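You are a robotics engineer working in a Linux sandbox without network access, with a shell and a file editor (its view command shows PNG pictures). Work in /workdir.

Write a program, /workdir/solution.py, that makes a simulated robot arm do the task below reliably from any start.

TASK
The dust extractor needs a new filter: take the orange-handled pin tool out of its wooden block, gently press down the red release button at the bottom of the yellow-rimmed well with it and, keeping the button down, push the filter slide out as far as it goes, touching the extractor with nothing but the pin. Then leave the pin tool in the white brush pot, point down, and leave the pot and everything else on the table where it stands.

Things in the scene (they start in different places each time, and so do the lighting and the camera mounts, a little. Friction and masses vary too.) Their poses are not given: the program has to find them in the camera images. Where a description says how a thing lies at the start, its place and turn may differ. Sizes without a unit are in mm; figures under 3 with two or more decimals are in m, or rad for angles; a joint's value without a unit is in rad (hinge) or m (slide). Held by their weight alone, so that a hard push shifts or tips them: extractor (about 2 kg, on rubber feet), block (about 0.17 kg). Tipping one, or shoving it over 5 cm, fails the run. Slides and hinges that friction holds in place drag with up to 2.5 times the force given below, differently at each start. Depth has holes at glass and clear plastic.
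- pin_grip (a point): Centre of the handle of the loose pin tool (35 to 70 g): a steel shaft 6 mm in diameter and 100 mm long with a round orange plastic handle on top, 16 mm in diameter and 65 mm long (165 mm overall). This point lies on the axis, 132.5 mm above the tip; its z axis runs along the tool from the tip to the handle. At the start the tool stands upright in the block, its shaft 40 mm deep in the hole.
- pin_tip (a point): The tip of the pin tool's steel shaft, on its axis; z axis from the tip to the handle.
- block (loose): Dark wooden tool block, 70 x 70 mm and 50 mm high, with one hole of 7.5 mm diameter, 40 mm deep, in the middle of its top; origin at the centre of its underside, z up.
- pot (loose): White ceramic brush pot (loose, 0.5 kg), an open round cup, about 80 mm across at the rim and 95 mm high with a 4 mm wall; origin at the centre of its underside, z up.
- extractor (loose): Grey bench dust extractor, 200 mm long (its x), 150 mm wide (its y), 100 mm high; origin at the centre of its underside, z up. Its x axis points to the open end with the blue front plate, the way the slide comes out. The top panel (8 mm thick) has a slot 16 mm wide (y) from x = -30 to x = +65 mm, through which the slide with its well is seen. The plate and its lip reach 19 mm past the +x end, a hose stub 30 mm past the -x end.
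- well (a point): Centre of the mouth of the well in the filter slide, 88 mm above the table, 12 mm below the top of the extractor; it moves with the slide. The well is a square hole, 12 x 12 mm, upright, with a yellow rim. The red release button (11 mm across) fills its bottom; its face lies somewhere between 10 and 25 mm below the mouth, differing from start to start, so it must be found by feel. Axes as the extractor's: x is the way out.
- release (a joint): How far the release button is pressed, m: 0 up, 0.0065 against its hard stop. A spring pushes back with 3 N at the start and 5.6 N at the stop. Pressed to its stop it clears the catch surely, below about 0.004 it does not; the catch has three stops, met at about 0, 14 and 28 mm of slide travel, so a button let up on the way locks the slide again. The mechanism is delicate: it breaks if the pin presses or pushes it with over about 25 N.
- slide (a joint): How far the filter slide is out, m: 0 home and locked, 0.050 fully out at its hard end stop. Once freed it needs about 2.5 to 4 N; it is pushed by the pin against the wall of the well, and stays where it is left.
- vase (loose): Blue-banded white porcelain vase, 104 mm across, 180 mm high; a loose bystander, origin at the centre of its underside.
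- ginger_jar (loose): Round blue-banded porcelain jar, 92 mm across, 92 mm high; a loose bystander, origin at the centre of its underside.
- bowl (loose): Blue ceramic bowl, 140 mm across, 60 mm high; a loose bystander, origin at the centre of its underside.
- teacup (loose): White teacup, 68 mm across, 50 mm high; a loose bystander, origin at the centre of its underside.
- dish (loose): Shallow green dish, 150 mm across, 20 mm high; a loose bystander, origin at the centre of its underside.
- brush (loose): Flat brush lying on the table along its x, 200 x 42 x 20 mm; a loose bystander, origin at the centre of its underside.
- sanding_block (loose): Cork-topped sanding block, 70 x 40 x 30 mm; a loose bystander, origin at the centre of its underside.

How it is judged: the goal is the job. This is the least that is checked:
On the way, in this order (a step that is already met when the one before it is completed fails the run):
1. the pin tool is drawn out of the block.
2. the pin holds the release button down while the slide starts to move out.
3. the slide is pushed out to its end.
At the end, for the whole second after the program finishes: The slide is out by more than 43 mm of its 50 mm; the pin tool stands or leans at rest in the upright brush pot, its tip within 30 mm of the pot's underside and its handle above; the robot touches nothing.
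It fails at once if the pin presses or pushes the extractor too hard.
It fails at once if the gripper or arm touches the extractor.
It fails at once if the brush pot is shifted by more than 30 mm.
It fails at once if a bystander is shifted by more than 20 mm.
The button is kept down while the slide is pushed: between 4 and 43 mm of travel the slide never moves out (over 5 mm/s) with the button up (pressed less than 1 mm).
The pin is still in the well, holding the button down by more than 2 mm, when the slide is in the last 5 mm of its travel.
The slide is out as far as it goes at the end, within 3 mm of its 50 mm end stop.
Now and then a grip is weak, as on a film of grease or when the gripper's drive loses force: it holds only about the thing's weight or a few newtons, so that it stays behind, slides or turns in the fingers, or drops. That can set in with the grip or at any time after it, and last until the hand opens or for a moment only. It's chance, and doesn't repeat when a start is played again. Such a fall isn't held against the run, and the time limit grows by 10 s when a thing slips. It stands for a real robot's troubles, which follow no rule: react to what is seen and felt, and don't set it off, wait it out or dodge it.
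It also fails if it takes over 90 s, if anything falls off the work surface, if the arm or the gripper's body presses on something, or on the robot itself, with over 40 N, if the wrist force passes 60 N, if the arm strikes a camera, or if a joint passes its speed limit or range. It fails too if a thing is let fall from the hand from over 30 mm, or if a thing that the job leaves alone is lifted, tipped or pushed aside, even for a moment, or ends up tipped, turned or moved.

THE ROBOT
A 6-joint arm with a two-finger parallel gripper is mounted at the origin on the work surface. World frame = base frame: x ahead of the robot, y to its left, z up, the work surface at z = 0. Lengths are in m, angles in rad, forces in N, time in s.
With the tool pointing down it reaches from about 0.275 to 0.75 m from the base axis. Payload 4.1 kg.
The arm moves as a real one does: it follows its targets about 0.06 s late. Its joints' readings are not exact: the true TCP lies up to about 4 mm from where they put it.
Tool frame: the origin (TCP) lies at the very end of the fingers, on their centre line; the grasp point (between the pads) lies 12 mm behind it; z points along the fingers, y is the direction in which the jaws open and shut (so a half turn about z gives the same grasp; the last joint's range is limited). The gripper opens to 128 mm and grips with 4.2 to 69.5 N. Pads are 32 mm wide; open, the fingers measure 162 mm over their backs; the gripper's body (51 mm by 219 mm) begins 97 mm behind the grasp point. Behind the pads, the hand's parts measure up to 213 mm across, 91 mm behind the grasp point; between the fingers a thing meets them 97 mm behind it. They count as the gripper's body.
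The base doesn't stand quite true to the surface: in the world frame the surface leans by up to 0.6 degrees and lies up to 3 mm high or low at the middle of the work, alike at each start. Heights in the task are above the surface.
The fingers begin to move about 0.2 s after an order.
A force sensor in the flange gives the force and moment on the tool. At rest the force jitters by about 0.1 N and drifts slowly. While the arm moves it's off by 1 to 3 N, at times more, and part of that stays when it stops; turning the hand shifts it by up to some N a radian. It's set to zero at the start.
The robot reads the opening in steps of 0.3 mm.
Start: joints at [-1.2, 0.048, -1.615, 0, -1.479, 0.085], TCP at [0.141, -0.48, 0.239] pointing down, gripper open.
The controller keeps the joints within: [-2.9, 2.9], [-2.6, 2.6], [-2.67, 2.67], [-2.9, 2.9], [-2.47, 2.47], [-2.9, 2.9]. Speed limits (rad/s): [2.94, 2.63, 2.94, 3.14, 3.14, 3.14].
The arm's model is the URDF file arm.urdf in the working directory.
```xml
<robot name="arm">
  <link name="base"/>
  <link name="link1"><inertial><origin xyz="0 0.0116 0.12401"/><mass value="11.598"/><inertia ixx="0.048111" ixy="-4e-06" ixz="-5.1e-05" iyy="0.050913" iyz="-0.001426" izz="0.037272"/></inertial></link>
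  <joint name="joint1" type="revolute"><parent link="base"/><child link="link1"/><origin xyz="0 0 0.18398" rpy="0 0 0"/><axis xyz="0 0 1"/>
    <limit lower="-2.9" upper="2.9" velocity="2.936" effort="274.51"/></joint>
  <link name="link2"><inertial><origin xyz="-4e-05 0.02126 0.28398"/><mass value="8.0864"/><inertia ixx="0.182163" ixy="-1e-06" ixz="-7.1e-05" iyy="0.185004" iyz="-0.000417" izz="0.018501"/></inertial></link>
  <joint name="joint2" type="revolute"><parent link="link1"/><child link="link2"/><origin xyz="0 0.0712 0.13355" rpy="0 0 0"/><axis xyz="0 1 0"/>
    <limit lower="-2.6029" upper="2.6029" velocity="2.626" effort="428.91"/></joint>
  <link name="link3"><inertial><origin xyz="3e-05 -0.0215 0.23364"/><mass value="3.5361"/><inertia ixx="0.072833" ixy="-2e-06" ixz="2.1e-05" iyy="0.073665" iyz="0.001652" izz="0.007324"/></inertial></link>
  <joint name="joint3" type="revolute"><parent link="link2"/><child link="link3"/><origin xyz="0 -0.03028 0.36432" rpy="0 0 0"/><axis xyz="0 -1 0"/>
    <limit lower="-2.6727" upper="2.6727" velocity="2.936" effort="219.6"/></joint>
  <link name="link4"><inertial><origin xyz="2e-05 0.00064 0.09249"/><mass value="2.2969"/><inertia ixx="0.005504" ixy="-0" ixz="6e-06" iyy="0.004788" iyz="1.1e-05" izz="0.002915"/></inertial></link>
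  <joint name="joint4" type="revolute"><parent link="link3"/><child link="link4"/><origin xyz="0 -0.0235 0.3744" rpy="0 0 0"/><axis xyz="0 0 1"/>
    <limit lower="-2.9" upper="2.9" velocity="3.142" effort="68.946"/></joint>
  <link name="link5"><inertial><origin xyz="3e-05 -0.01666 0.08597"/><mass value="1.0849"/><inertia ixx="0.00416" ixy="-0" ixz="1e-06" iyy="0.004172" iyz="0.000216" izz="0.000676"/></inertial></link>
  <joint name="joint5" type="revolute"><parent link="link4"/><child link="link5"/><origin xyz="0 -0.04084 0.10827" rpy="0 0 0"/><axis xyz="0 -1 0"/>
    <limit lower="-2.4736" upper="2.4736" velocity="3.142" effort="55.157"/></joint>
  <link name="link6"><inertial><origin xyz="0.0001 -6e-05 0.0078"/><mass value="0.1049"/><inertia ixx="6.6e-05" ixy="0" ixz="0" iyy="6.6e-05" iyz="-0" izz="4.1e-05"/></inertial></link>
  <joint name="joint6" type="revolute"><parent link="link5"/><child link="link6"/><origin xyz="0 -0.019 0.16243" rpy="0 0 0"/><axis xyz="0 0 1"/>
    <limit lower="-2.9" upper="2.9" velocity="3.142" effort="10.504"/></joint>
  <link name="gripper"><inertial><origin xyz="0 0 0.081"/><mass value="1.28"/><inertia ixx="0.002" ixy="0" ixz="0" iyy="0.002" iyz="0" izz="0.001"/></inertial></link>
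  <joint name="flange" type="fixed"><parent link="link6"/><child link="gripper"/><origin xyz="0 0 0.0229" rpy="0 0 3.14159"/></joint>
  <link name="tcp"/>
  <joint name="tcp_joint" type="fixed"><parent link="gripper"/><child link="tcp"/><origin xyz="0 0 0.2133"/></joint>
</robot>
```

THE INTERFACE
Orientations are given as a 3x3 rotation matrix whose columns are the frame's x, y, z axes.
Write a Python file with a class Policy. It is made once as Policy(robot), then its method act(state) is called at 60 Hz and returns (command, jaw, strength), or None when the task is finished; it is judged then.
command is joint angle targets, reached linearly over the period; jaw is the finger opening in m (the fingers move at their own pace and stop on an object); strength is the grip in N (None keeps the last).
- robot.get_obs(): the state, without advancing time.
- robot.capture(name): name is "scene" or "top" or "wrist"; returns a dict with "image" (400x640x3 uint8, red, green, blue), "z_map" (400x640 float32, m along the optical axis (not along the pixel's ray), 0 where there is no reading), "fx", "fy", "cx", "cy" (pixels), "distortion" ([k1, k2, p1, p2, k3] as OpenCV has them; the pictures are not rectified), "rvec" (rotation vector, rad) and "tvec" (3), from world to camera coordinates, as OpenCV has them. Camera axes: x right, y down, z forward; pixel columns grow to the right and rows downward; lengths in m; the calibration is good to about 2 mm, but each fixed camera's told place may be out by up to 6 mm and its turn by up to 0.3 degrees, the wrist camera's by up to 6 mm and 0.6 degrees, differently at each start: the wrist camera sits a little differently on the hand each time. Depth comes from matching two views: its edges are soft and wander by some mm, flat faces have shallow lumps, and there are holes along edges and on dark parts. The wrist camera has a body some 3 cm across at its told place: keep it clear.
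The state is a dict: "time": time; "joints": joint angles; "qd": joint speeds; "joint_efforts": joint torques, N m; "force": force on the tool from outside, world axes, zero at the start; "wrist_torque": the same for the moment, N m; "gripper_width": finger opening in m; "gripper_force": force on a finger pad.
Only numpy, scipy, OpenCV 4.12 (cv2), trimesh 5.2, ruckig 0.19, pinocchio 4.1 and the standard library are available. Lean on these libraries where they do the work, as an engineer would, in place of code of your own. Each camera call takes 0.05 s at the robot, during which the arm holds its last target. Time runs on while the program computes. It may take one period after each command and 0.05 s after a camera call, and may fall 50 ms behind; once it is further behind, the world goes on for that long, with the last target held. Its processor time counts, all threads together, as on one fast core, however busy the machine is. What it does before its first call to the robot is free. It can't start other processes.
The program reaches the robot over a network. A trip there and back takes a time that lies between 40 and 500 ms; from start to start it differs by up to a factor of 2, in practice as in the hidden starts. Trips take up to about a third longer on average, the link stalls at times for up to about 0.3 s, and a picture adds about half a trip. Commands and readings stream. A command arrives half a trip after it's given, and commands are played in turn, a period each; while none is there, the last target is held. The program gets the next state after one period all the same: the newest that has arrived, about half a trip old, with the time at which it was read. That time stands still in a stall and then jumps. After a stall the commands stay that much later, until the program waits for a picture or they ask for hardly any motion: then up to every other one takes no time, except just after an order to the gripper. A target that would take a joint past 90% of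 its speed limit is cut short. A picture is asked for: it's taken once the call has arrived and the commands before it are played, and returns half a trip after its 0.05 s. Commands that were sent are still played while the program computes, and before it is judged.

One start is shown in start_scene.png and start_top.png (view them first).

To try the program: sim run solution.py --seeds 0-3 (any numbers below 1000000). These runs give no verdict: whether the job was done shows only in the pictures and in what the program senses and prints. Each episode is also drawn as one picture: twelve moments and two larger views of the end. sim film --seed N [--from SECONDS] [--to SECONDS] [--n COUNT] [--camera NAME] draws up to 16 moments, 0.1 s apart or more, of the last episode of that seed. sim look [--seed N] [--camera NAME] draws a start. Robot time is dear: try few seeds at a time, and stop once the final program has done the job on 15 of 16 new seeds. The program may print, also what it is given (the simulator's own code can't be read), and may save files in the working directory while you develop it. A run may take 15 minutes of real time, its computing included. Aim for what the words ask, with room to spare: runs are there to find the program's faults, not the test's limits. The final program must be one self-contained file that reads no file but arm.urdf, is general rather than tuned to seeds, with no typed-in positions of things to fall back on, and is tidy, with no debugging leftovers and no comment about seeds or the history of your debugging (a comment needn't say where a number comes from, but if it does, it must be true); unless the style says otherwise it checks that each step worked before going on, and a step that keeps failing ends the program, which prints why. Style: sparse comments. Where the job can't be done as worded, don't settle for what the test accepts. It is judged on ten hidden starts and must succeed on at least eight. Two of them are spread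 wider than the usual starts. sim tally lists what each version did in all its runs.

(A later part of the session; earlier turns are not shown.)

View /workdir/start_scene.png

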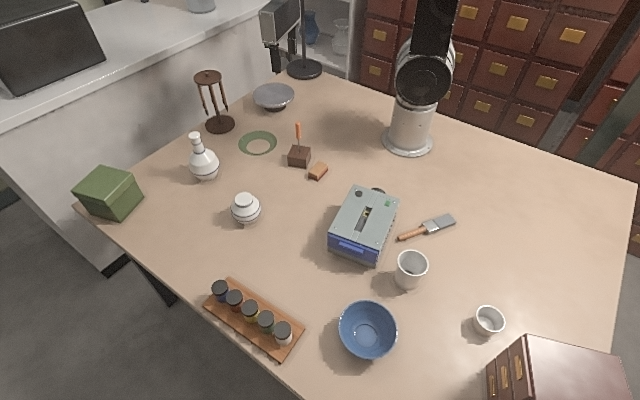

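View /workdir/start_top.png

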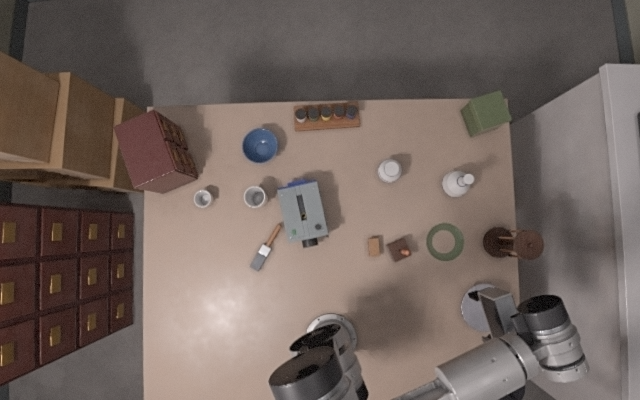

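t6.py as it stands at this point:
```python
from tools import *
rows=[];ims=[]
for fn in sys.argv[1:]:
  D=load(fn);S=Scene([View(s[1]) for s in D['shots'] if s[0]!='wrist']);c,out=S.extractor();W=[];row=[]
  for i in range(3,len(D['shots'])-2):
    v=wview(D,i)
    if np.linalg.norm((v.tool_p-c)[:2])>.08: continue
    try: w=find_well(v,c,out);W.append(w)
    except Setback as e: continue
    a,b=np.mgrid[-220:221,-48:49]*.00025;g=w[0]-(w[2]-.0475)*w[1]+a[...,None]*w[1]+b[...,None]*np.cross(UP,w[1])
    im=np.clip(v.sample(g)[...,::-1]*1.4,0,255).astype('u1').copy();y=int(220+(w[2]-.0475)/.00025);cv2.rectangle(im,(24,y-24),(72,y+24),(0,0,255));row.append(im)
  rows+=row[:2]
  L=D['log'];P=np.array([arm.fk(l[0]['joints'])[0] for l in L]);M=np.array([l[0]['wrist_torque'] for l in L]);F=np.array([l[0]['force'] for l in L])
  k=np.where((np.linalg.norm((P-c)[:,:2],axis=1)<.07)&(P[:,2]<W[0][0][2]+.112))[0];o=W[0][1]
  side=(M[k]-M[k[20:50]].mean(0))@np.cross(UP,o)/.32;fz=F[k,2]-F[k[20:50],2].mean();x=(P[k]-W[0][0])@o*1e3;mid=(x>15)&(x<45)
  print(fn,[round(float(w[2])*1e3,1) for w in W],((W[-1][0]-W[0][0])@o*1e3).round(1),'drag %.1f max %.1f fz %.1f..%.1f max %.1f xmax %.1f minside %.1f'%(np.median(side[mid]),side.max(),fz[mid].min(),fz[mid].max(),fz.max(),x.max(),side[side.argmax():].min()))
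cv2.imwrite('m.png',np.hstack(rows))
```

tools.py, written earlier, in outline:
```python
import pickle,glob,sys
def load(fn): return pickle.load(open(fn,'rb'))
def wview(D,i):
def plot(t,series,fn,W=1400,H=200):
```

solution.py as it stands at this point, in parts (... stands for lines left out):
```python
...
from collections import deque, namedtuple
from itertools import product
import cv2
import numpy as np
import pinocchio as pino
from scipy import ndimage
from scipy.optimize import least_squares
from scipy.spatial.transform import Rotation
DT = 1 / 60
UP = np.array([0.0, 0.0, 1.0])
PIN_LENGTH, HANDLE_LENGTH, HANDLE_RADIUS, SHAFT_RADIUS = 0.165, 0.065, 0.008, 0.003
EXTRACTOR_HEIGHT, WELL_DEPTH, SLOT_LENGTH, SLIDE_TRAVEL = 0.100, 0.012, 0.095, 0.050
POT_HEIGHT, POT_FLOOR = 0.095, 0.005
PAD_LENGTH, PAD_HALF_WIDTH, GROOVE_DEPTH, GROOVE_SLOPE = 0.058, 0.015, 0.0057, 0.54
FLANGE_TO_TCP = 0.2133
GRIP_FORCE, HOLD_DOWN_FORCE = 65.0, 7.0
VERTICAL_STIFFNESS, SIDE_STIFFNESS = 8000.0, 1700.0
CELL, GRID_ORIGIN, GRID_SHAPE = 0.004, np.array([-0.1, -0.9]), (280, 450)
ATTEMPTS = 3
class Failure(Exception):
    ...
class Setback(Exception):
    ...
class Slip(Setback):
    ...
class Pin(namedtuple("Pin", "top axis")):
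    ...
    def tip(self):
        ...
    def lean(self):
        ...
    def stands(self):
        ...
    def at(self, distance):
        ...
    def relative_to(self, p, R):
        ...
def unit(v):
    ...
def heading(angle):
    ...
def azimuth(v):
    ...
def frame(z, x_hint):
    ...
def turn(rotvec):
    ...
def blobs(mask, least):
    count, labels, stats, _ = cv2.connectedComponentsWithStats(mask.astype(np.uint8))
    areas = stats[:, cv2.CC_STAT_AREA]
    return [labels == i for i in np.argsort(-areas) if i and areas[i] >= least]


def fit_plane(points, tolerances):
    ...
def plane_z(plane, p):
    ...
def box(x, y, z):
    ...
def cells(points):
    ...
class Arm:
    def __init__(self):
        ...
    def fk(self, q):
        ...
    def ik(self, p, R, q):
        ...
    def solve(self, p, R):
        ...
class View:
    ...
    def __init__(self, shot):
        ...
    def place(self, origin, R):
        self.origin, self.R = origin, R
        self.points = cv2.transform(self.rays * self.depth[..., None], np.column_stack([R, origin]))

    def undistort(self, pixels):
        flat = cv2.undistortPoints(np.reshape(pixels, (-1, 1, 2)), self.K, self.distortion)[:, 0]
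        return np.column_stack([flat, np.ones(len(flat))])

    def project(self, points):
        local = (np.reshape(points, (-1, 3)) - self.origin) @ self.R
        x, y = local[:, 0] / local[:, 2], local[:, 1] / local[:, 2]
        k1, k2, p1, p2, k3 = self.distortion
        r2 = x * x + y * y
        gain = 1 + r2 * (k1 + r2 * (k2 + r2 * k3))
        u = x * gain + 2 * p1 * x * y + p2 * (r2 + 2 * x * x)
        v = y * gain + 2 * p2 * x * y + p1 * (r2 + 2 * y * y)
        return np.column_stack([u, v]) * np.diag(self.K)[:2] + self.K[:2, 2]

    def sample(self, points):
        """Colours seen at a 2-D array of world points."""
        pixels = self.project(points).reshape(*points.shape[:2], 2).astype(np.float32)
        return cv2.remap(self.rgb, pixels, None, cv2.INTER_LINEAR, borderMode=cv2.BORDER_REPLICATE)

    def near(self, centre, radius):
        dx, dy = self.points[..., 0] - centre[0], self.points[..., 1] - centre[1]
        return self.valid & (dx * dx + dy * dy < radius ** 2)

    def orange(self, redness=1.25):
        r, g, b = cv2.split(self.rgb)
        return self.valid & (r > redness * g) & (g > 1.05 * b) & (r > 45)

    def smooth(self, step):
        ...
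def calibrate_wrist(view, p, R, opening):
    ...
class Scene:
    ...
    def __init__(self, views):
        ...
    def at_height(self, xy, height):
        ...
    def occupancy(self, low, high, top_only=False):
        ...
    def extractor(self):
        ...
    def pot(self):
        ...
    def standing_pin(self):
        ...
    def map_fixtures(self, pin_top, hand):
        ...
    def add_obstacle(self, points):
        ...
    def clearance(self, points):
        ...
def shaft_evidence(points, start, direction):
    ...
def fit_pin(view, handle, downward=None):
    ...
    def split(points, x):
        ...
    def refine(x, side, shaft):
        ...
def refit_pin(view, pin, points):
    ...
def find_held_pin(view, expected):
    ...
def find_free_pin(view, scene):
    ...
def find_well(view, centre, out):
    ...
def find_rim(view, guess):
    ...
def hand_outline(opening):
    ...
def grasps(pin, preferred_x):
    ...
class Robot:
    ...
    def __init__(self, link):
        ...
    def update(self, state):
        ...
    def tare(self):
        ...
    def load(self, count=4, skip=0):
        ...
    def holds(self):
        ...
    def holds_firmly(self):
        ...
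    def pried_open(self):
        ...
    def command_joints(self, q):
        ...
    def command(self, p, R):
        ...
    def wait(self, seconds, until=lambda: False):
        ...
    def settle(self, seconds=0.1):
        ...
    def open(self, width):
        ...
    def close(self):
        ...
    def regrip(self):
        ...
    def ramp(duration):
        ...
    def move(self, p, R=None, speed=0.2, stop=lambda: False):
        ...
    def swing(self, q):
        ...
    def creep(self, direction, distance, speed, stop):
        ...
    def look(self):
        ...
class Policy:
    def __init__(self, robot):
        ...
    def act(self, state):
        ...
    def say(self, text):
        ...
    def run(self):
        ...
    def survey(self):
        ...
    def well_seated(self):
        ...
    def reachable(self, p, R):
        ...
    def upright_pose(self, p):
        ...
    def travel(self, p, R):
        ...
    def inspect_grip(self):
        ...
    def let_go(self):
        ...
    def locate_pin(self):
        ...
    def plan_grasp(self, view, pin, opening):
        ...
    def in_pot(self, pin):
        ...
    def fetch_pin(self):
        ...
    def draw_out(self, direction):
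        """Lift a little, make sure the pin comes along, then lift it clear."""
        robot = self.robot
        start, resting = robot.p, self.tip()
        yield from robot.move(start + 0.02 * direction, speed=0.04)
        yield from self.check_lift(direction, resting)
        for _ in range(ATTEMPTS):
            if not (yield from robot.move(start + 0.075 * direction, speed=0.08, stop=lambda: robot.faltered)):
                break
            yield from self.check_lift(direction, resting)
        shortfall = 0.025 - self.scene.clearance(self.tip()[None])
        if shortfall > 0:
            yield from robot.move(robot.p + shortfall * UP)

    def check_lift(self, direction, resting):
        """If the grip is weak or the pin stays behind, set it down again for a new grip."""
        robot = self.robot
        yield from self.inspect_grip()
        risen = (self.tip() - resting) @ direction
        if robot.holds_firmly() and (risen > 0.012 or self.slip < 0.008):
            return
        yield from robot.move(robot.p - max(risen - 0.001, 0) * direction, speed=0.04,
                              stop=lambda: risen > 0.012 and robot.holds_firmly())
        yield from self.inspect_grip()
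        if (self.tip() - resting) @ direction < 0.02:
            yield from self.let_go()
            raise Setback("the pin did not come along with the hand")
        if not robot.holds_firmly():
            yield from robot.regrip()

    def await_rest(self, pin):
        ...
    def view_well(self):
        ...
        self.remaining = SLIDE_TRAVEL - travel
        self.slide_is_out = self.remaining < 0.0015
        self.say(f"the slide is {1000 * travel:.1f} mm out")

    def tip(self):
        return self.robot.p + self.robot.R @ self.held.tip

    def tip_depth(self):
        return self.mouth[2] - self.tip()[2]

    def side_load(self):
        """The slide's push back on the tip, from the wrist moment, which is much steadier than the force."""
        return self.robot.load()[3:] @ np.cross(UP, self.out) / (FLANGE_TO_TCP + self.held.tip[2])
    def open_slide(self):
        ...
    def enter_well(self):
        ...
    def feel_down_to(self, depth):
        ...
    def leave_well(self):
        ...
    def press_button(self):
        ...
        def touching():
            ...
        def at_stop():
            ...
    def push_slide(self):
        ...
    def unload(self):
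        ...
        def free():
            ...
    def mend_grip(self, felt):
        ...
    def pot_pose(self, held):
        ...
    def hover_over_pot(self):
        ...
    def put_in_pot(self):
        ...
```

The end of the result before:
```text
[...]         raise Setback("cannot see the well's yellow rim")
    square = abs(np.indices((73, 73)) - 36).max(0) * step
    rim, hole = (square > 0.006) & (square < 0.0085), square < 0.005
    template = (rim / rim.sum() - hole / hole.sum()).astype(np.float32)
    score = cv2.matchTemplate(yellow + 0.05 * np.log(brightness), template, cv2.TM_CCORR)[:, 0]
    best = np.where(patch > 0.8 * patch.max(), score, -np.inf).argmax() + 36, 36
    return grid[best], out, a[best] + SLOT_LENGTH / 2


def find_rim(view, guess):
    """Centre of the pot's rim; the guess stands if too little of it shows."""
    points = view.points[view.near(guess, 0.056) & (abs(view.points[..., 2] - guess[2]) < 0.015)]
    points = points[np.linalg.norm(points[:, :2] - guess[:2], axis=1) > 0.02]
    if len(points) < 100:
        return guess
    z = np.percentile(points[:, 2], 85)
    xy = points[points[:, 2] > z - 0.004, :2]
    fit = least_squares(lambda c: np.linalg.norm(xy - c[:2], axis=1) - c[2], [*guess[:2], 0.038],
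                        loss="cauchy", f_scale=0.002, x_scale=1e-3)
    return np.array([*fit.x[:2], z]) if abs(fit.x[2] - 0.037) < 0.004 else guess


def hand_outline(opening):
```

```bash
cd /workdir; python - <<'E'
s=open('p1.py').read()
a=s.index("    def project(self");b=s.index("    def near(self")
s=s[:a]+'''    def sample(self, points):
        """Colours seen at a 2-D array of world points."""
        local = (points.reshape(-1, 3) - self.origin) @ self.R
        pixels = cv2.projectPoints(local, np.zeros(3), np.zeros(3), self.K, self.distortion)[0]
        pixels = pixels.reshape(*points.shape[:2], 2).astype(np.float32)
        return cv2.remap(self.rgb, pixels, None, cv2.INTER_LINEAR, borderMode=cv2.BORDER_REPLICATE)

'''+s[b:]
s=s.replace("count, labels, stats, _ =","_, labels, stats, _ =")
open('p1.py','w').write(s)
E
cat p1.py p2.py > solution.py; python t6.py data/r_7301475.pk; python -c "
from tools import *
D=load('data/r_8320194.pk');trace(D,44,56);I=[]
W=[s for s in D['shots'] if s[0]=='wrist']
for i in range(7,len(W)):
    v=wview(D,i);h=find_held_pin(v,Pin(0,np.array([1,0,.3])));print(i,W[i][2]['time'],W[i][2]['gripper_width'],W[i][2]['gripper_force'],v.tool_p,v.tool_R[:,2],h);I.append(v.rgb[:330,200:480,::-1].astype('u1'))
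I+=[I[0]*0]*10
cv2.imwrite('m.png',np.vstack([np.hstack(I[:5]),np.hstack(I[5:10])]))"
```

View /workdir/m.png

```text
data/r_7301475.pk [18.2, 67.0] 49.9 drag 3.9 max 9.4 fz 5.3..8.8 max 14.8 xmax 58.0 minside -1.3
7 43.0333 0.06989999999999999 0.0 [ 0.4314 -0.1221  0.1374] [ 0.0003  0.0001 -1.    ] None
8 48.7833 0.013799999999999998 65.0004622490254 [ 0.4518 -0.1759  0.0289] [ 0.4983  0.0099 -0.867 ] Pin(top=array([-0.0324, -0.0007, -0.0181]), axis=array([0.7964, 0.0038, 0.6047]))
9 49.725 0.013799999999999998 65.0005828480601 [ 0.4516 -0.1761  0.0219] [ 0.4988  0.0091 -0.8667] Pin(top=array([-0.0326, -0.0005, -0.0182]), axis=array([0.799 , 0.0013, 0.6013]))
10 54.1917 0.06989999999999999 0.0 [ 0.4153 -0.1763  0.0677] [ 0.0019 -0.0006 -1.    ] None
11 55.6083 0.06989999999999999 0.0 [ 0.4263 -0.1215  0.1362] [-0.0041  0.0006 -1.    ] None
12 61.3167 0.014099999999999998 64.9894956467324 [ 0.4407 -0.1748  0.0292] [ 0.499   0.0078 -0.8666] Pin(top=array([-0.0254, -0.0005, -0.0132]), axis=array([0.8303, 0.0041, 0.5573]))
13 65.0917 0.014099999999999998 64.99131568532903 [ 0.5139 -0.2662  0.2607] [-0.4793 -0.2876 -0.8292] Pin(top=array([-0.0258, -0.0005, -0.0134]), axis=array([0.8325, 0.0052, 0.554 ]))
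14 73.5 0.06989999999999999 0.0 [ 0.5049 -0.2675  0.1958] [-0.0021  0.0007 -1.    ] None
15 74.325 0.06989999999999999 0.0 [ 0.5051 -0.2674  0.1958] [-0.0018  0.0008 -1.    ] None
```

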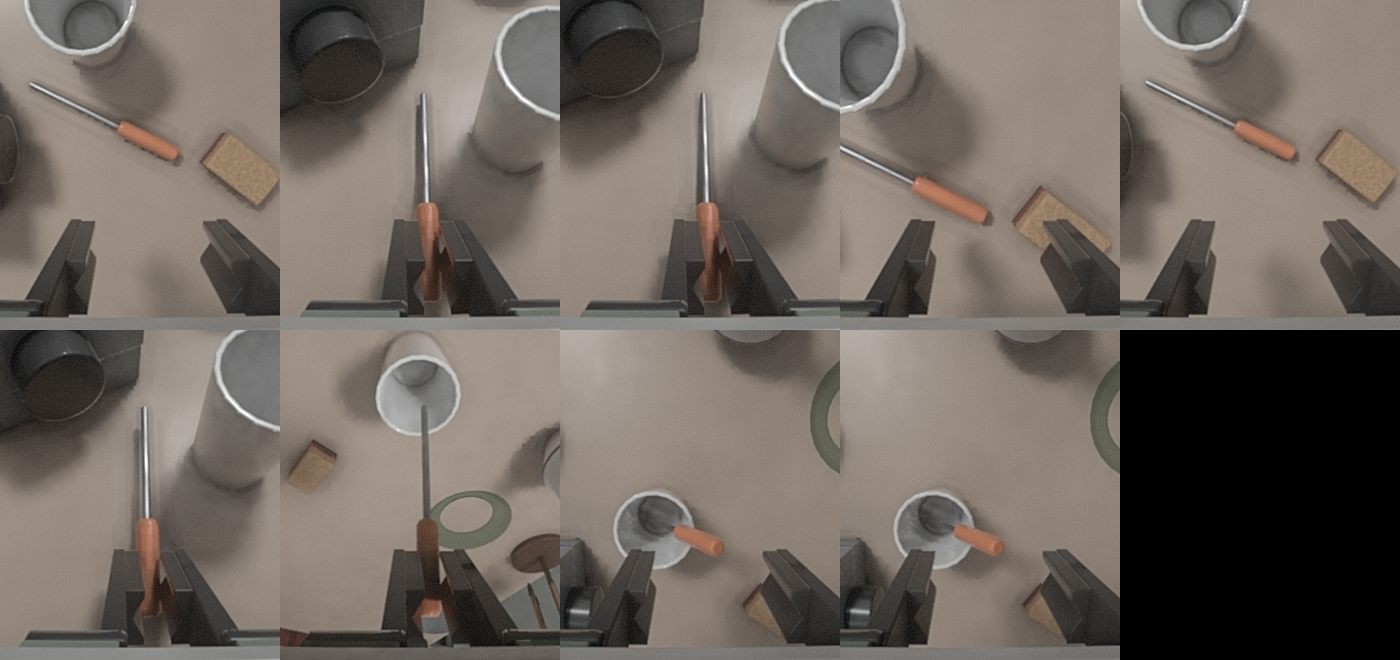

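```bash
cd /workdir; python - <<'E'
def rep(s,a,b):
    assert s.count(a)==1,(s.count(a),a); return s.replace(a,b)
s=open('p2.py').read()
s=rep(s,"start, resting = robot.p, self.tip()","start, resting = robot.p, self.handle()")
s=s.replace("(self.tip() - resting)","(self.handle() - resting)")
s=rep(s,'''    def tip_depth(self):''','''    def handle(self):
        return self.robot.p + self.robot.R @ self.held.at(HANDLE_LENGTH / 2)

    def tip_depth(self):''')
open('p2.py','w').write(s)
E
cat p1.py p2.py > solution.py; sim run solution.py --seeds 100-107
```

```text
seed 100: ran (49.99 s, 0.38 s of it while the program computed)
  peaks (forces smoothed over 0.04 s; joint_speed as a share of its limit): {'wrist_N': 13.9, 'joint_speed': 0.53}
  printed:
      9.5 s  holding the pin
     11.6 s  the slide is 0.0 mm out
     25.2 s  button at its stop, 25 mm down the well
     37.3 s  the slide is 50.2 mm out
     45.5 s  pin released in the pot
     48.6 s  done: the slide is out and the pin rests in the pot
seed 101: ran (49.33 s, 0.46 s of it while the program computed)
  peaks (forces smoothed over 0.04 s; joint_speed as a share of its limit): {'wrist_N': 14.51, 'joint_speed': 0.7}
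  printed:
      9.2 s  holding the pin
     11.4 s  the slide is 0.0 mm out
     24.5 s  button at its stop, 23 mm down the well
     36.7 s  the slide is 50.2 mm out
     44.8 s  pin released in the pot
     47.9 s  done: the slide is out and the pin rests in the pot
seed 102: ran (46.86 s, 0.42 s of it while the program computed)
  peaks (forces smoothed over 0.04 s; joint_speed as a share of its limit): {'wrist_N': 14.27, 'joint_speed': 0.65}
  printed:
      8.1 s  holding the pin
     10.0 s  the slide is 0.0 mm out
     22.0 s  button at its stop, 20 mm down the well
     35.0 s  the slide is 50.2 mm out
     42.7 s  pin released in the pot
     45.5 s  done: the slide is out and the pin rests in the pot
seed 103: ran (49.18 s, 0.41 s of it while the program computed)
  peaks (forces smoothed over 0.04 s; joint_speed as a share of its limit): {'wrist_N': 14.69, 'joint_speed': 0.53}
  printed:
      9.4 s  holding the pin
     11.7 s  the slide is 0.0 mm out
     23.2 s  button at its stop, 18 mm down the well
     36.5 s  the slide is 49.7 mm out
     44.4 s  pin released in the pot
     47.8 s  done: the slide is out and the pin rests in the pot
seed 104: ran (48.06 s, 0.38 s of it while the program computed)
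  peaks (forces smoothed over 0.04 s; joint_speed as a share of its limit): {'wrist_N': 14.16, 'joint_speed': 0.53}
  printed:
      8.7 s  holding the pin
     11.2 s  the slide is 0.0 mm out
     23.5 s  button at its stop, 21 mm down the well
     35.9 s  the slide is 50.0 mm out
     43.8 s  pin released in the pot
     46.7 s  done: the slide is out and the pin rests in the pot
seed 105: ran (49.98 s, 0.36 s of it while the program computed)
  peaks (forces smoothed over 0.04 s; joint_speed as a share of its limit): {'wrist_N': 15.32, 'joint_speed': 0.44}
  printed:
      8.6 s  holding the pin
     11.1 s  the slide is 0.0 mm out
     24.6 s  button at its stop, 25 mm down the well
     37.6 s  the slide is 49.9 mm out
     45.6 s  pin released in the pot
     48.5 s  done: the slide is out and the pin rests in the pot
seed 106: ran (51.87 s, 0.2 s of it while the program computed)
  peaks (forces smoothed over 0.04 s; joint_speed as a share of its limit): {'wrist_N': 14.55, 'joint_speed': 0.59}
  printed:
      9.0 s  holding the pin
     10.9 s  the slide is 0.0 mm out
     23.7 s  button at its stop, 23 mm down the well
     36.6 s  the slide is 50.1 mm out
     44.4 s  pin released in the pot
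     50.5 s  done: the slide is out and the pin rests in the pot
seed 107: ran (49.28 s, 0.42 s of it while the program computed)
  peaks (forces smoothed over 0.04 s; joint_speed as a share of its limit): {'wrist_N': 15.27, 'joint_speed': 0.39}
  printed:
      8.4 s  holding the pin
     10.7 s  the slide is 0.0 mm out
     23.0 s  button at its stop, 22 mm down the well
     36.9 s  the slide is 50.4 mm out
     44.7 s  pin released in the pot
     47.8 s  done: the slide is out and the pin rests in the pot
seed 100 drawn, picture: /workdir/pics/film_41_100.png
seed 101 drawn, picture: /workdir/pics/film_41_101.png
seed 102 drawn, picture: /workdir/pics/film_41_102.png
seed 103 drawn, picture: /workdir/pics/film_41_103.png
seed 104 drawn, picture: /workdir/pics/film_41_104.png
seed 105 drawn, picture: /workdir/pics/film_41_105.png
seed 106 drawn, picture: /workdir/pics/film_41_106.png
seed 107 drawn, picture: /workdir/pics/film_41_107.png
8 run
```

```bash
cd /workdir; cat > ends.py <<'E'
import cv2,sys,numpy as np
I=[cv2.resize(cv2.imread(f)[675:],(800,305)) for f in sys.argv[1:]]
cv2.imwrite('m.png',np.vstack([np.hstack(I[i:i+2]) for i in range(0,len(I),2)]))
E
python ends.py pics/film_41_10*.png; sim film --seed 106 --from 42.6 --to 51.6 --n 16 --camera wrist
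```

View /workdir/m.png

View /workdir/pics/part_3_106.png

```text
picture: /workdir/pics/part_3_106.png
```

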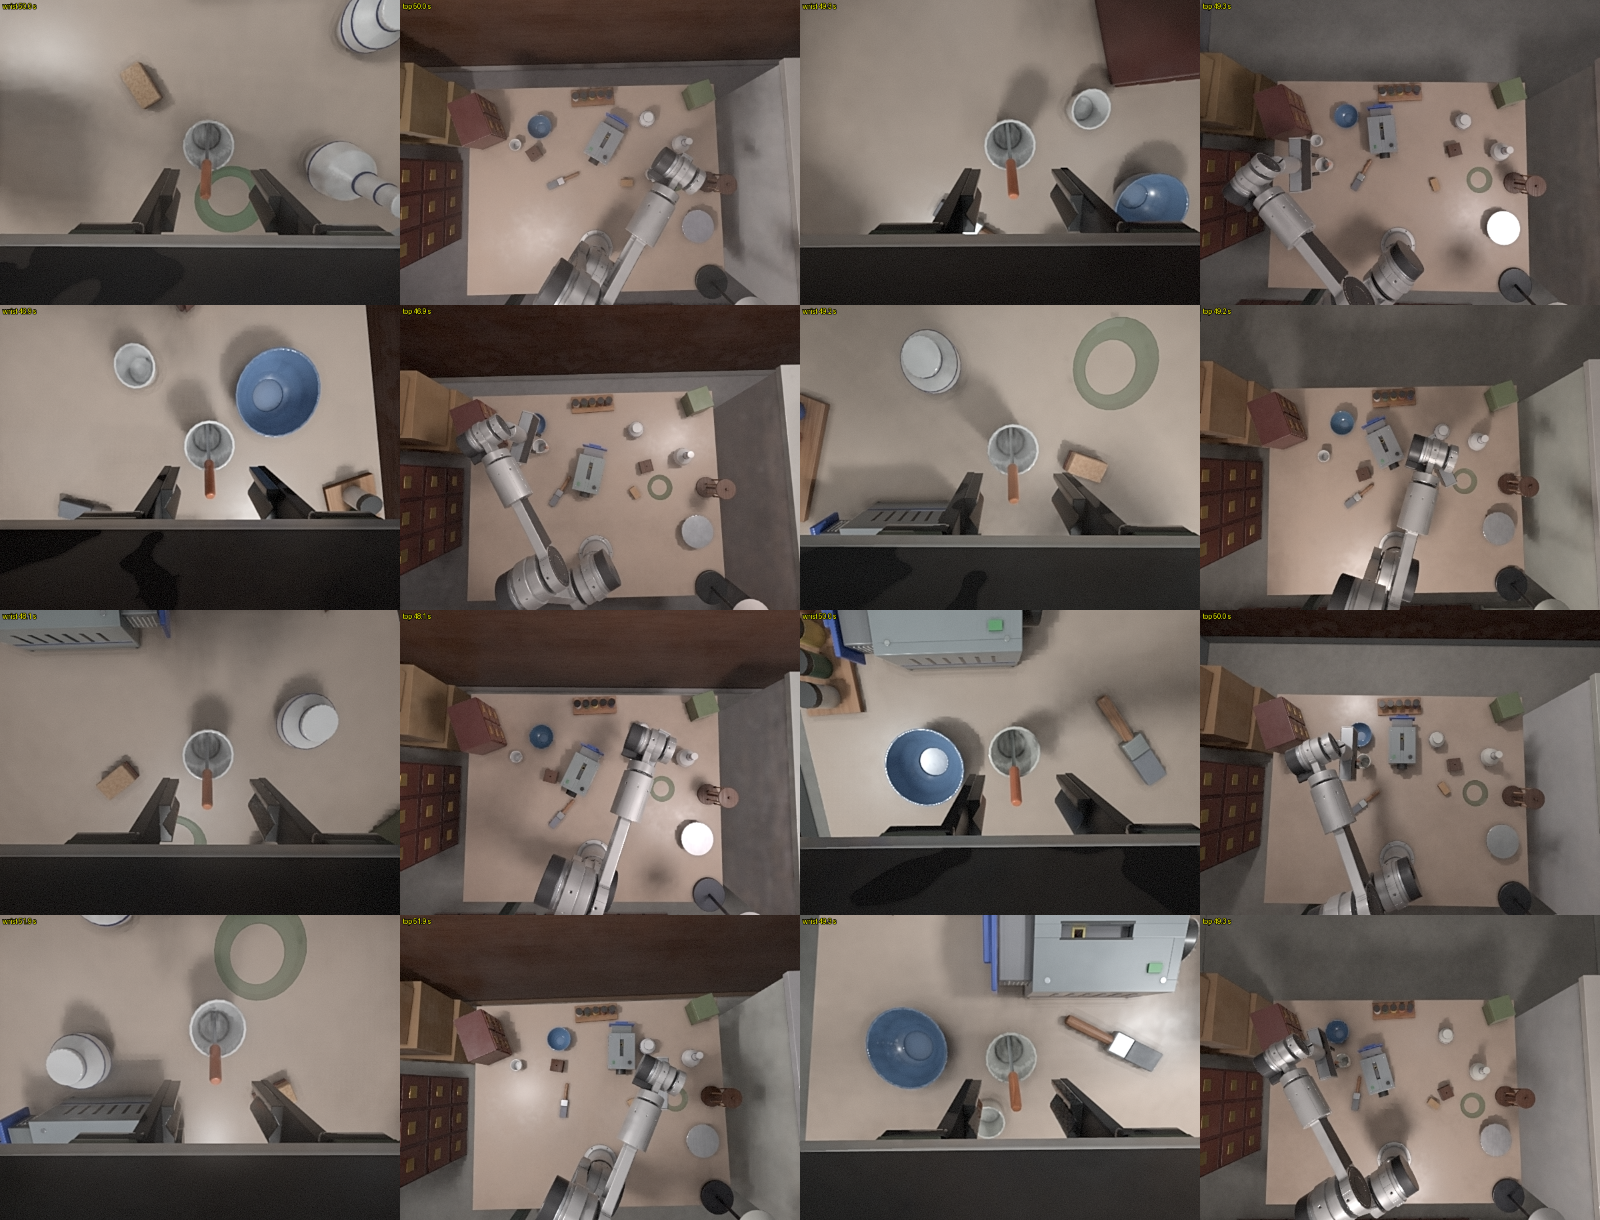

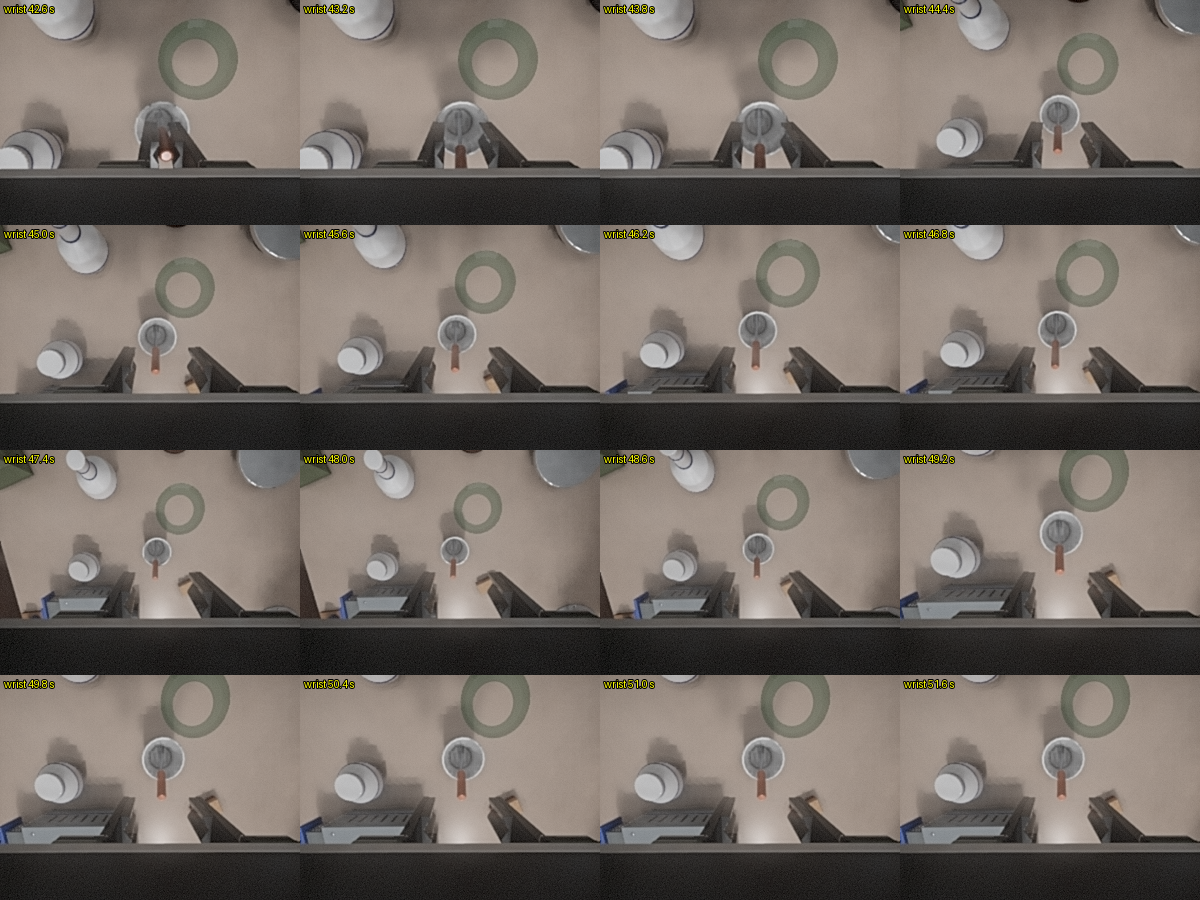

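```bash
cd /workdir; sim run solution.py --seeds 5000-5007 | grep -v drawn; python ends.py pics/film_*_500[0-7].png; sim tally | tail -5
```

View /workdir/m.png

```text
seed 5000: ran (50.36 s, 0.34 s of it while the program computed)
  peaks (forces smoothed over 0.04 s; joint_speed as a share of its limit): {'wrist_N': 14.7, 'joint_speed': 0.53}
  printed:
      9.2 s  holding the pin
     11.8 s  the slide is 0.0 mm out
     25.3 s  button at its stop, 25 mm down the well
     37.8 s  the slide is 50.0 mm out
     45.8 s  pin released in the pot
     49.0 s  done: the slide is out and the pin rests in the pot
seed 5001: ran (49.21 s, 0.44 s of it while the program computed)
  peaks (forces smoothed over 0.04 s; joint_speed as a share of its limit): {'wrist_N': 15.08, 'joint_speed': 0.37}
  printed:
      8.5 s  holding the pin
     11.1 s  the slide is 0.0 mm out
     23.1 s  button at its stop, 20 mm down the well
     36.6 s  the slide is 49.7 mm out
     44.7 s  pin released in the pot
     47.8 s  done: the slide is out and the pin rests in the pot
seed 5002: ran (50.75 s, 0.43 s of it while the program computed)
  peaks (forces smoothed over 0.04 s; joint_speed as a share of its limit): {'wrist_N': 15.6, 'joint_speed': 0.53}
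  printed:
      9.1 s  holding the pin
     11.8 s  the slide is 0.0 mm out
     24.6 s  button at its stop, 22 mm down the well
     38.4 s  the slide is 49.7 mm out
     46.3 s  pin released in the pot
     49.3 s  done: the slide is out and the pin rests in the pot
seed 5003: ran (48.67 s, 0.38 s of it while the program computed)
  peaks (forces smoothed over 0.04 s; joint_speed as a share of its limit): {'wrist_N': 13.79, 'joint_speed': 0.65}
  printed:
      8.8 s  holding the pin
     11.2 s  the slide is 0.0 mm out
     23.5 s  button at its stop, 20 mm down the well
     36.1 s  the slide is 50.0 mm out
     44.2 s  pin released in the pot
     47.2 s  done: the slide is out and the pin rests in the pot
seed 5004: ran (47.89 s, 0.38 s of it while the program computed)
  peaks (forces smoothed over 0.04 s; joint_speed as a share of its limit): {'wrist_N': 14.6, 'joint_speed': 0.36}
  printed:
      7.9 s  holding the pin
     10.4 s  the slide is 0.0 mm out
     22.7 s  button at its stop, 21 mm down the well
     35.9 s  the slide is 50.0 mm out
     43.8 s  pin released in the pot
     46.5 s  done: the slide is out and the pin rests in the pot
seed 5005: ran (51.6 s, 0.38 s of it while the program computed)
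  peaks (forces smoothed over 0.04 s; joint_speed as a share of its limit): {'wrist_N': 14.68, 'joint_speed': 0.71}
  printed:
      9.0 s  holding the pin
     11.1 s  the slide is 0.0 mm out
     26.4 s  button at its stop, 31 mm down the well
     39.6 s  the slide is 51.5 mm out
     47.4 s  pin released in the pot
     50.2 s  done: the slide is out and the pin rests in the pot
seed 5006: ran (49.08 s, 0.31 s of it while the program computed)
  peaks (forces smoothed over 0.04 s; joint_speed as a share of its limit): {'wrist_N': 14.39, 'joint_speed': 0.7}
  printed:
      8.2 s  holding the pin
     10.2 s  the slide is 0.0 mm out
     24.3 s  button at its stop, 28 mm down the well
     37.2 s  the slide is 51.3 mm out
     45.1 s  pin released in the pot
     47.7 s  done: the slide is out and the pin rests in the pot
seed 5007: ran (47.28 s, 0.39 s of it while the program computed)
  peaks (forces smoothed over 0.04 s; joint_speed as a share of its limit): {'wrist_N': 12.98, 'joint_speed': 0.54}
  printed:
      9.0 s  holding the pin
     11.1 s  the slide is 0.0 mm out
     23.3 s  button at its stop, 20 mm down the well
     35.5 s  the slide is 49.9 mm out
     43.0 s  pin released in the pot
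     45.9 s  done: the slide is out and the pin rests in the pot
8 run
version 16, dev.py: 1 runs, on seeds 13; peak wrist force 4 N, highest fall 28 mm, largest shift of a thing to be left alone 0 mm
version 17, dev.py: 1 runs, on seeds 14; peak wrist force 13 N, highest fall 99 mm, largest shift of a thing to be left alone 0 mm
version 18, dev.py: 1 runs, on seeds 14; peak wrist force 13 N, highest fall 0 mm, largest shift of a thing to be left alone 0 mm
version 19, dev.py: 1 runs, on seeds 14; peak wrist force 13 N, highest fall 101 mm, largest shift of a thing to be left alone 0 mm
version 20, solution.py as it stands: 16 runs, on seeds 100-107,5000-5007; peak wrist force 16 N, highest fall 1 mm, largest shift of a thing to be left alone 0 mm
```

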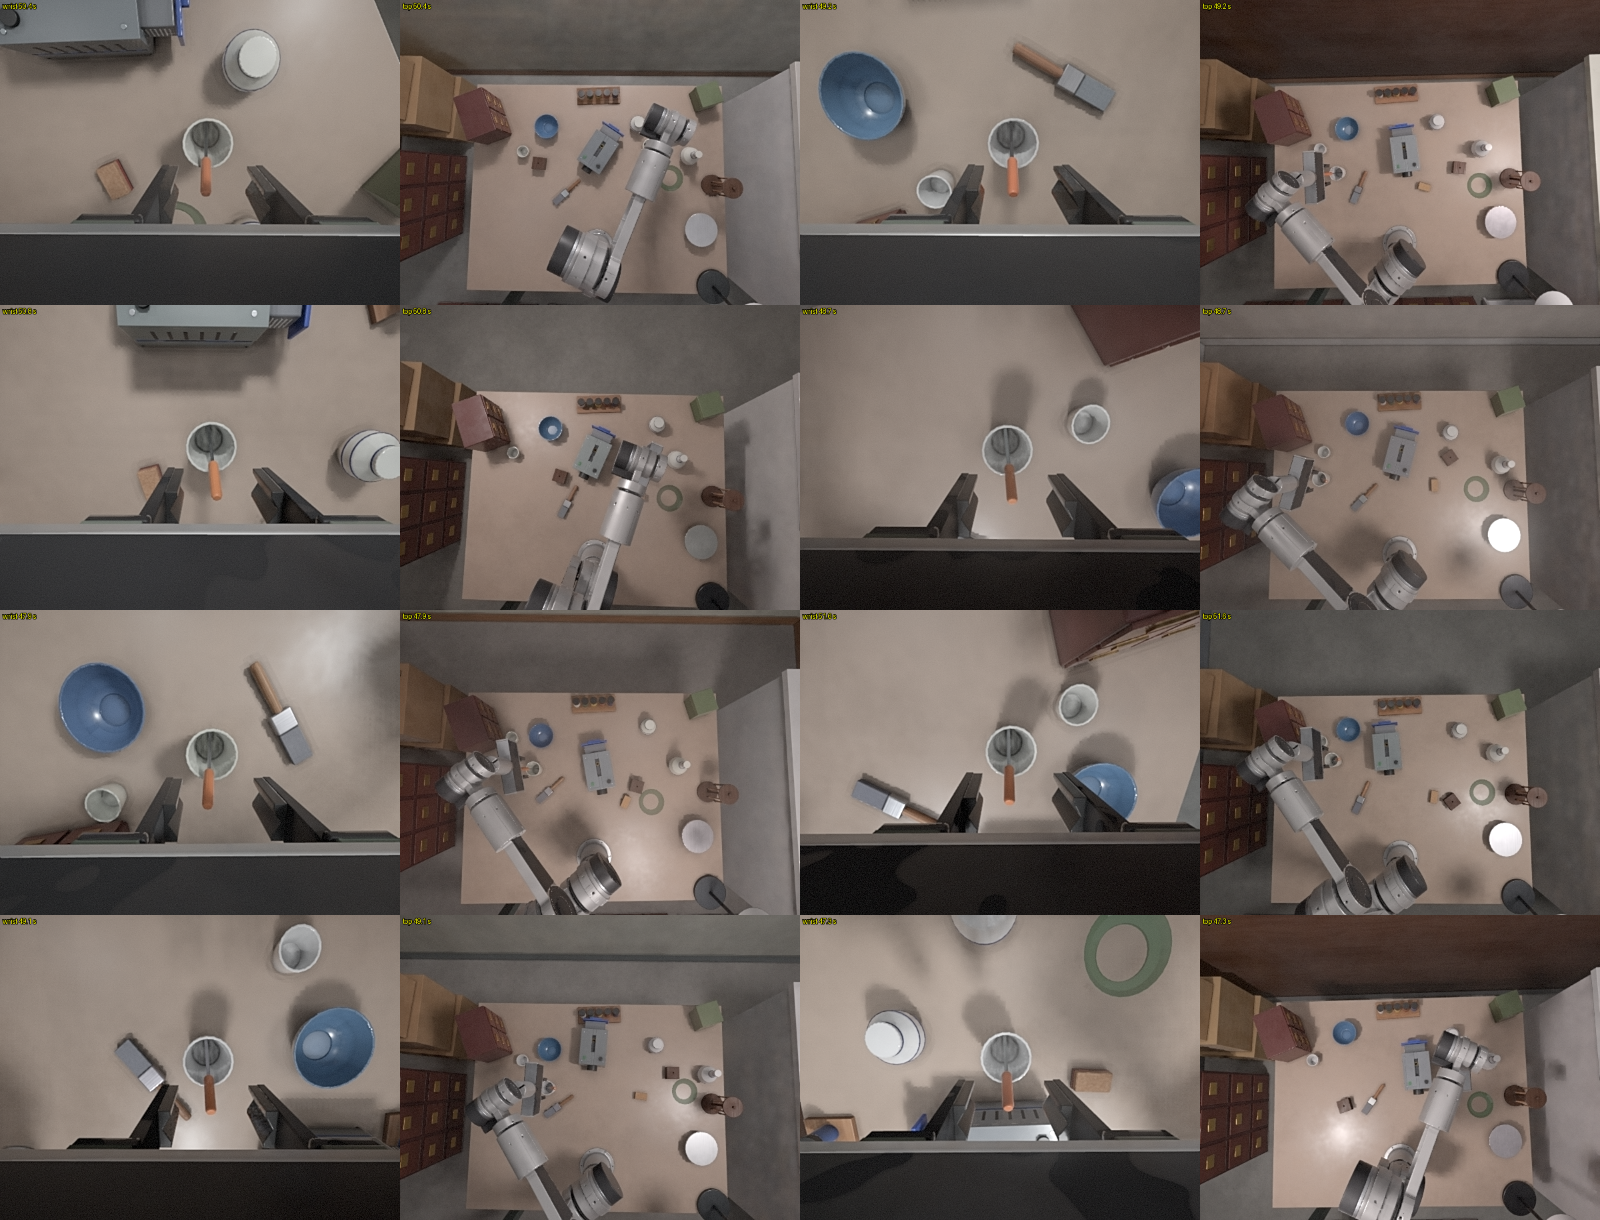

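```bash
cd /workdir; sim tally; rm -rf data __pycache__ a[0-3].png m.png m2.png an*.py t[0-9].py base.py fine.py motion.py explore.py p1.py p2.py probe.py dev.py devtail.py inject.py inj.sh tools.py ends.py; ls; grep -n '#\|print(' solution.py; python -c "import solution"; rm -rf __pycache__
```

```text
versions 1-8: 15 runs
version 9, dev.py: 1 runs, on seeds 10; peak wrist force 16 N, highest fall 0 mm, largest shift of a thing to be left alone 0 mm
version 10, dev.py: 8 runs, on seeds 20-27; peak wrist force 16 N, highest fall 1 mm, largest shift of a thing to be left alone 0 mm
version 11, dev.py: 1 runs, on seeds 11; peak wrist force 11 N, highest fall 0 mm, largest shift of a thing to be left alone 0 mm
version 12, dev.py: 1 runs, on seeds 12; peak wrist force 62 N, highest fall 20 mm, largest shift of a thing to be left alone 0 mm
version 13, dev.py: 1 runs, on seeds 12; peak wrist force 53 N, highest fall 25 mm, largest shift of a thing to be left alone 0 mm
version 14, dev.py: 1 runs, on seeds 11; peak wrist force 13 N, highest fall 0 mm, largest shift of a thing to be left alone 0 mm
version 15, dev.py: 1 runs, on seeds 12; peak wrist force 16 N, highest fall 14 mm, largest shift of a thing to be left alone 3 mm
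version 16, dev.py: 1 runs, on seeds 13; peak wrist force 4 N, highest fall 28 mm, largest shift of a thing to be left alone 0 mm
version 17, dev.py: 1 runs, on seeds 14; peak wrist force 13 N, highest fall 99 mm, largest shift of a thing to be left alone 0 mm
version 18, dev.py: 1 runs, on seeds 14; peak wrist force 13 N, highest fall 0 mm, largest shift of a thing to be left alone 0 mm
version 19, dev.py: 1 runs, on seeds 14; peak wrist force 13 N, highest fall 101 mm, largest shift of a thing to be left alone 0 mm
version 20, solution.py as it stands: 16 runs, on seeds 100-107,5000-5007; peak wrist force 16 N, highest fall 1 mm, largest shift of a thing to be left alone 0 mm
arm.urdf
pics
solution.py
start_scene.png
start_top.png
426:    # The slot's outline is where these rays cross the panel, 3 mm under its face.
647:        print(f"{self.robot.time:5.1f} s  {text}")
678:        # The jaws close along the slide's way, so that they bear the push squarely.
859:        # The well's own shift is the finer measure; its place in the slot still holds if the extractor moved.
```

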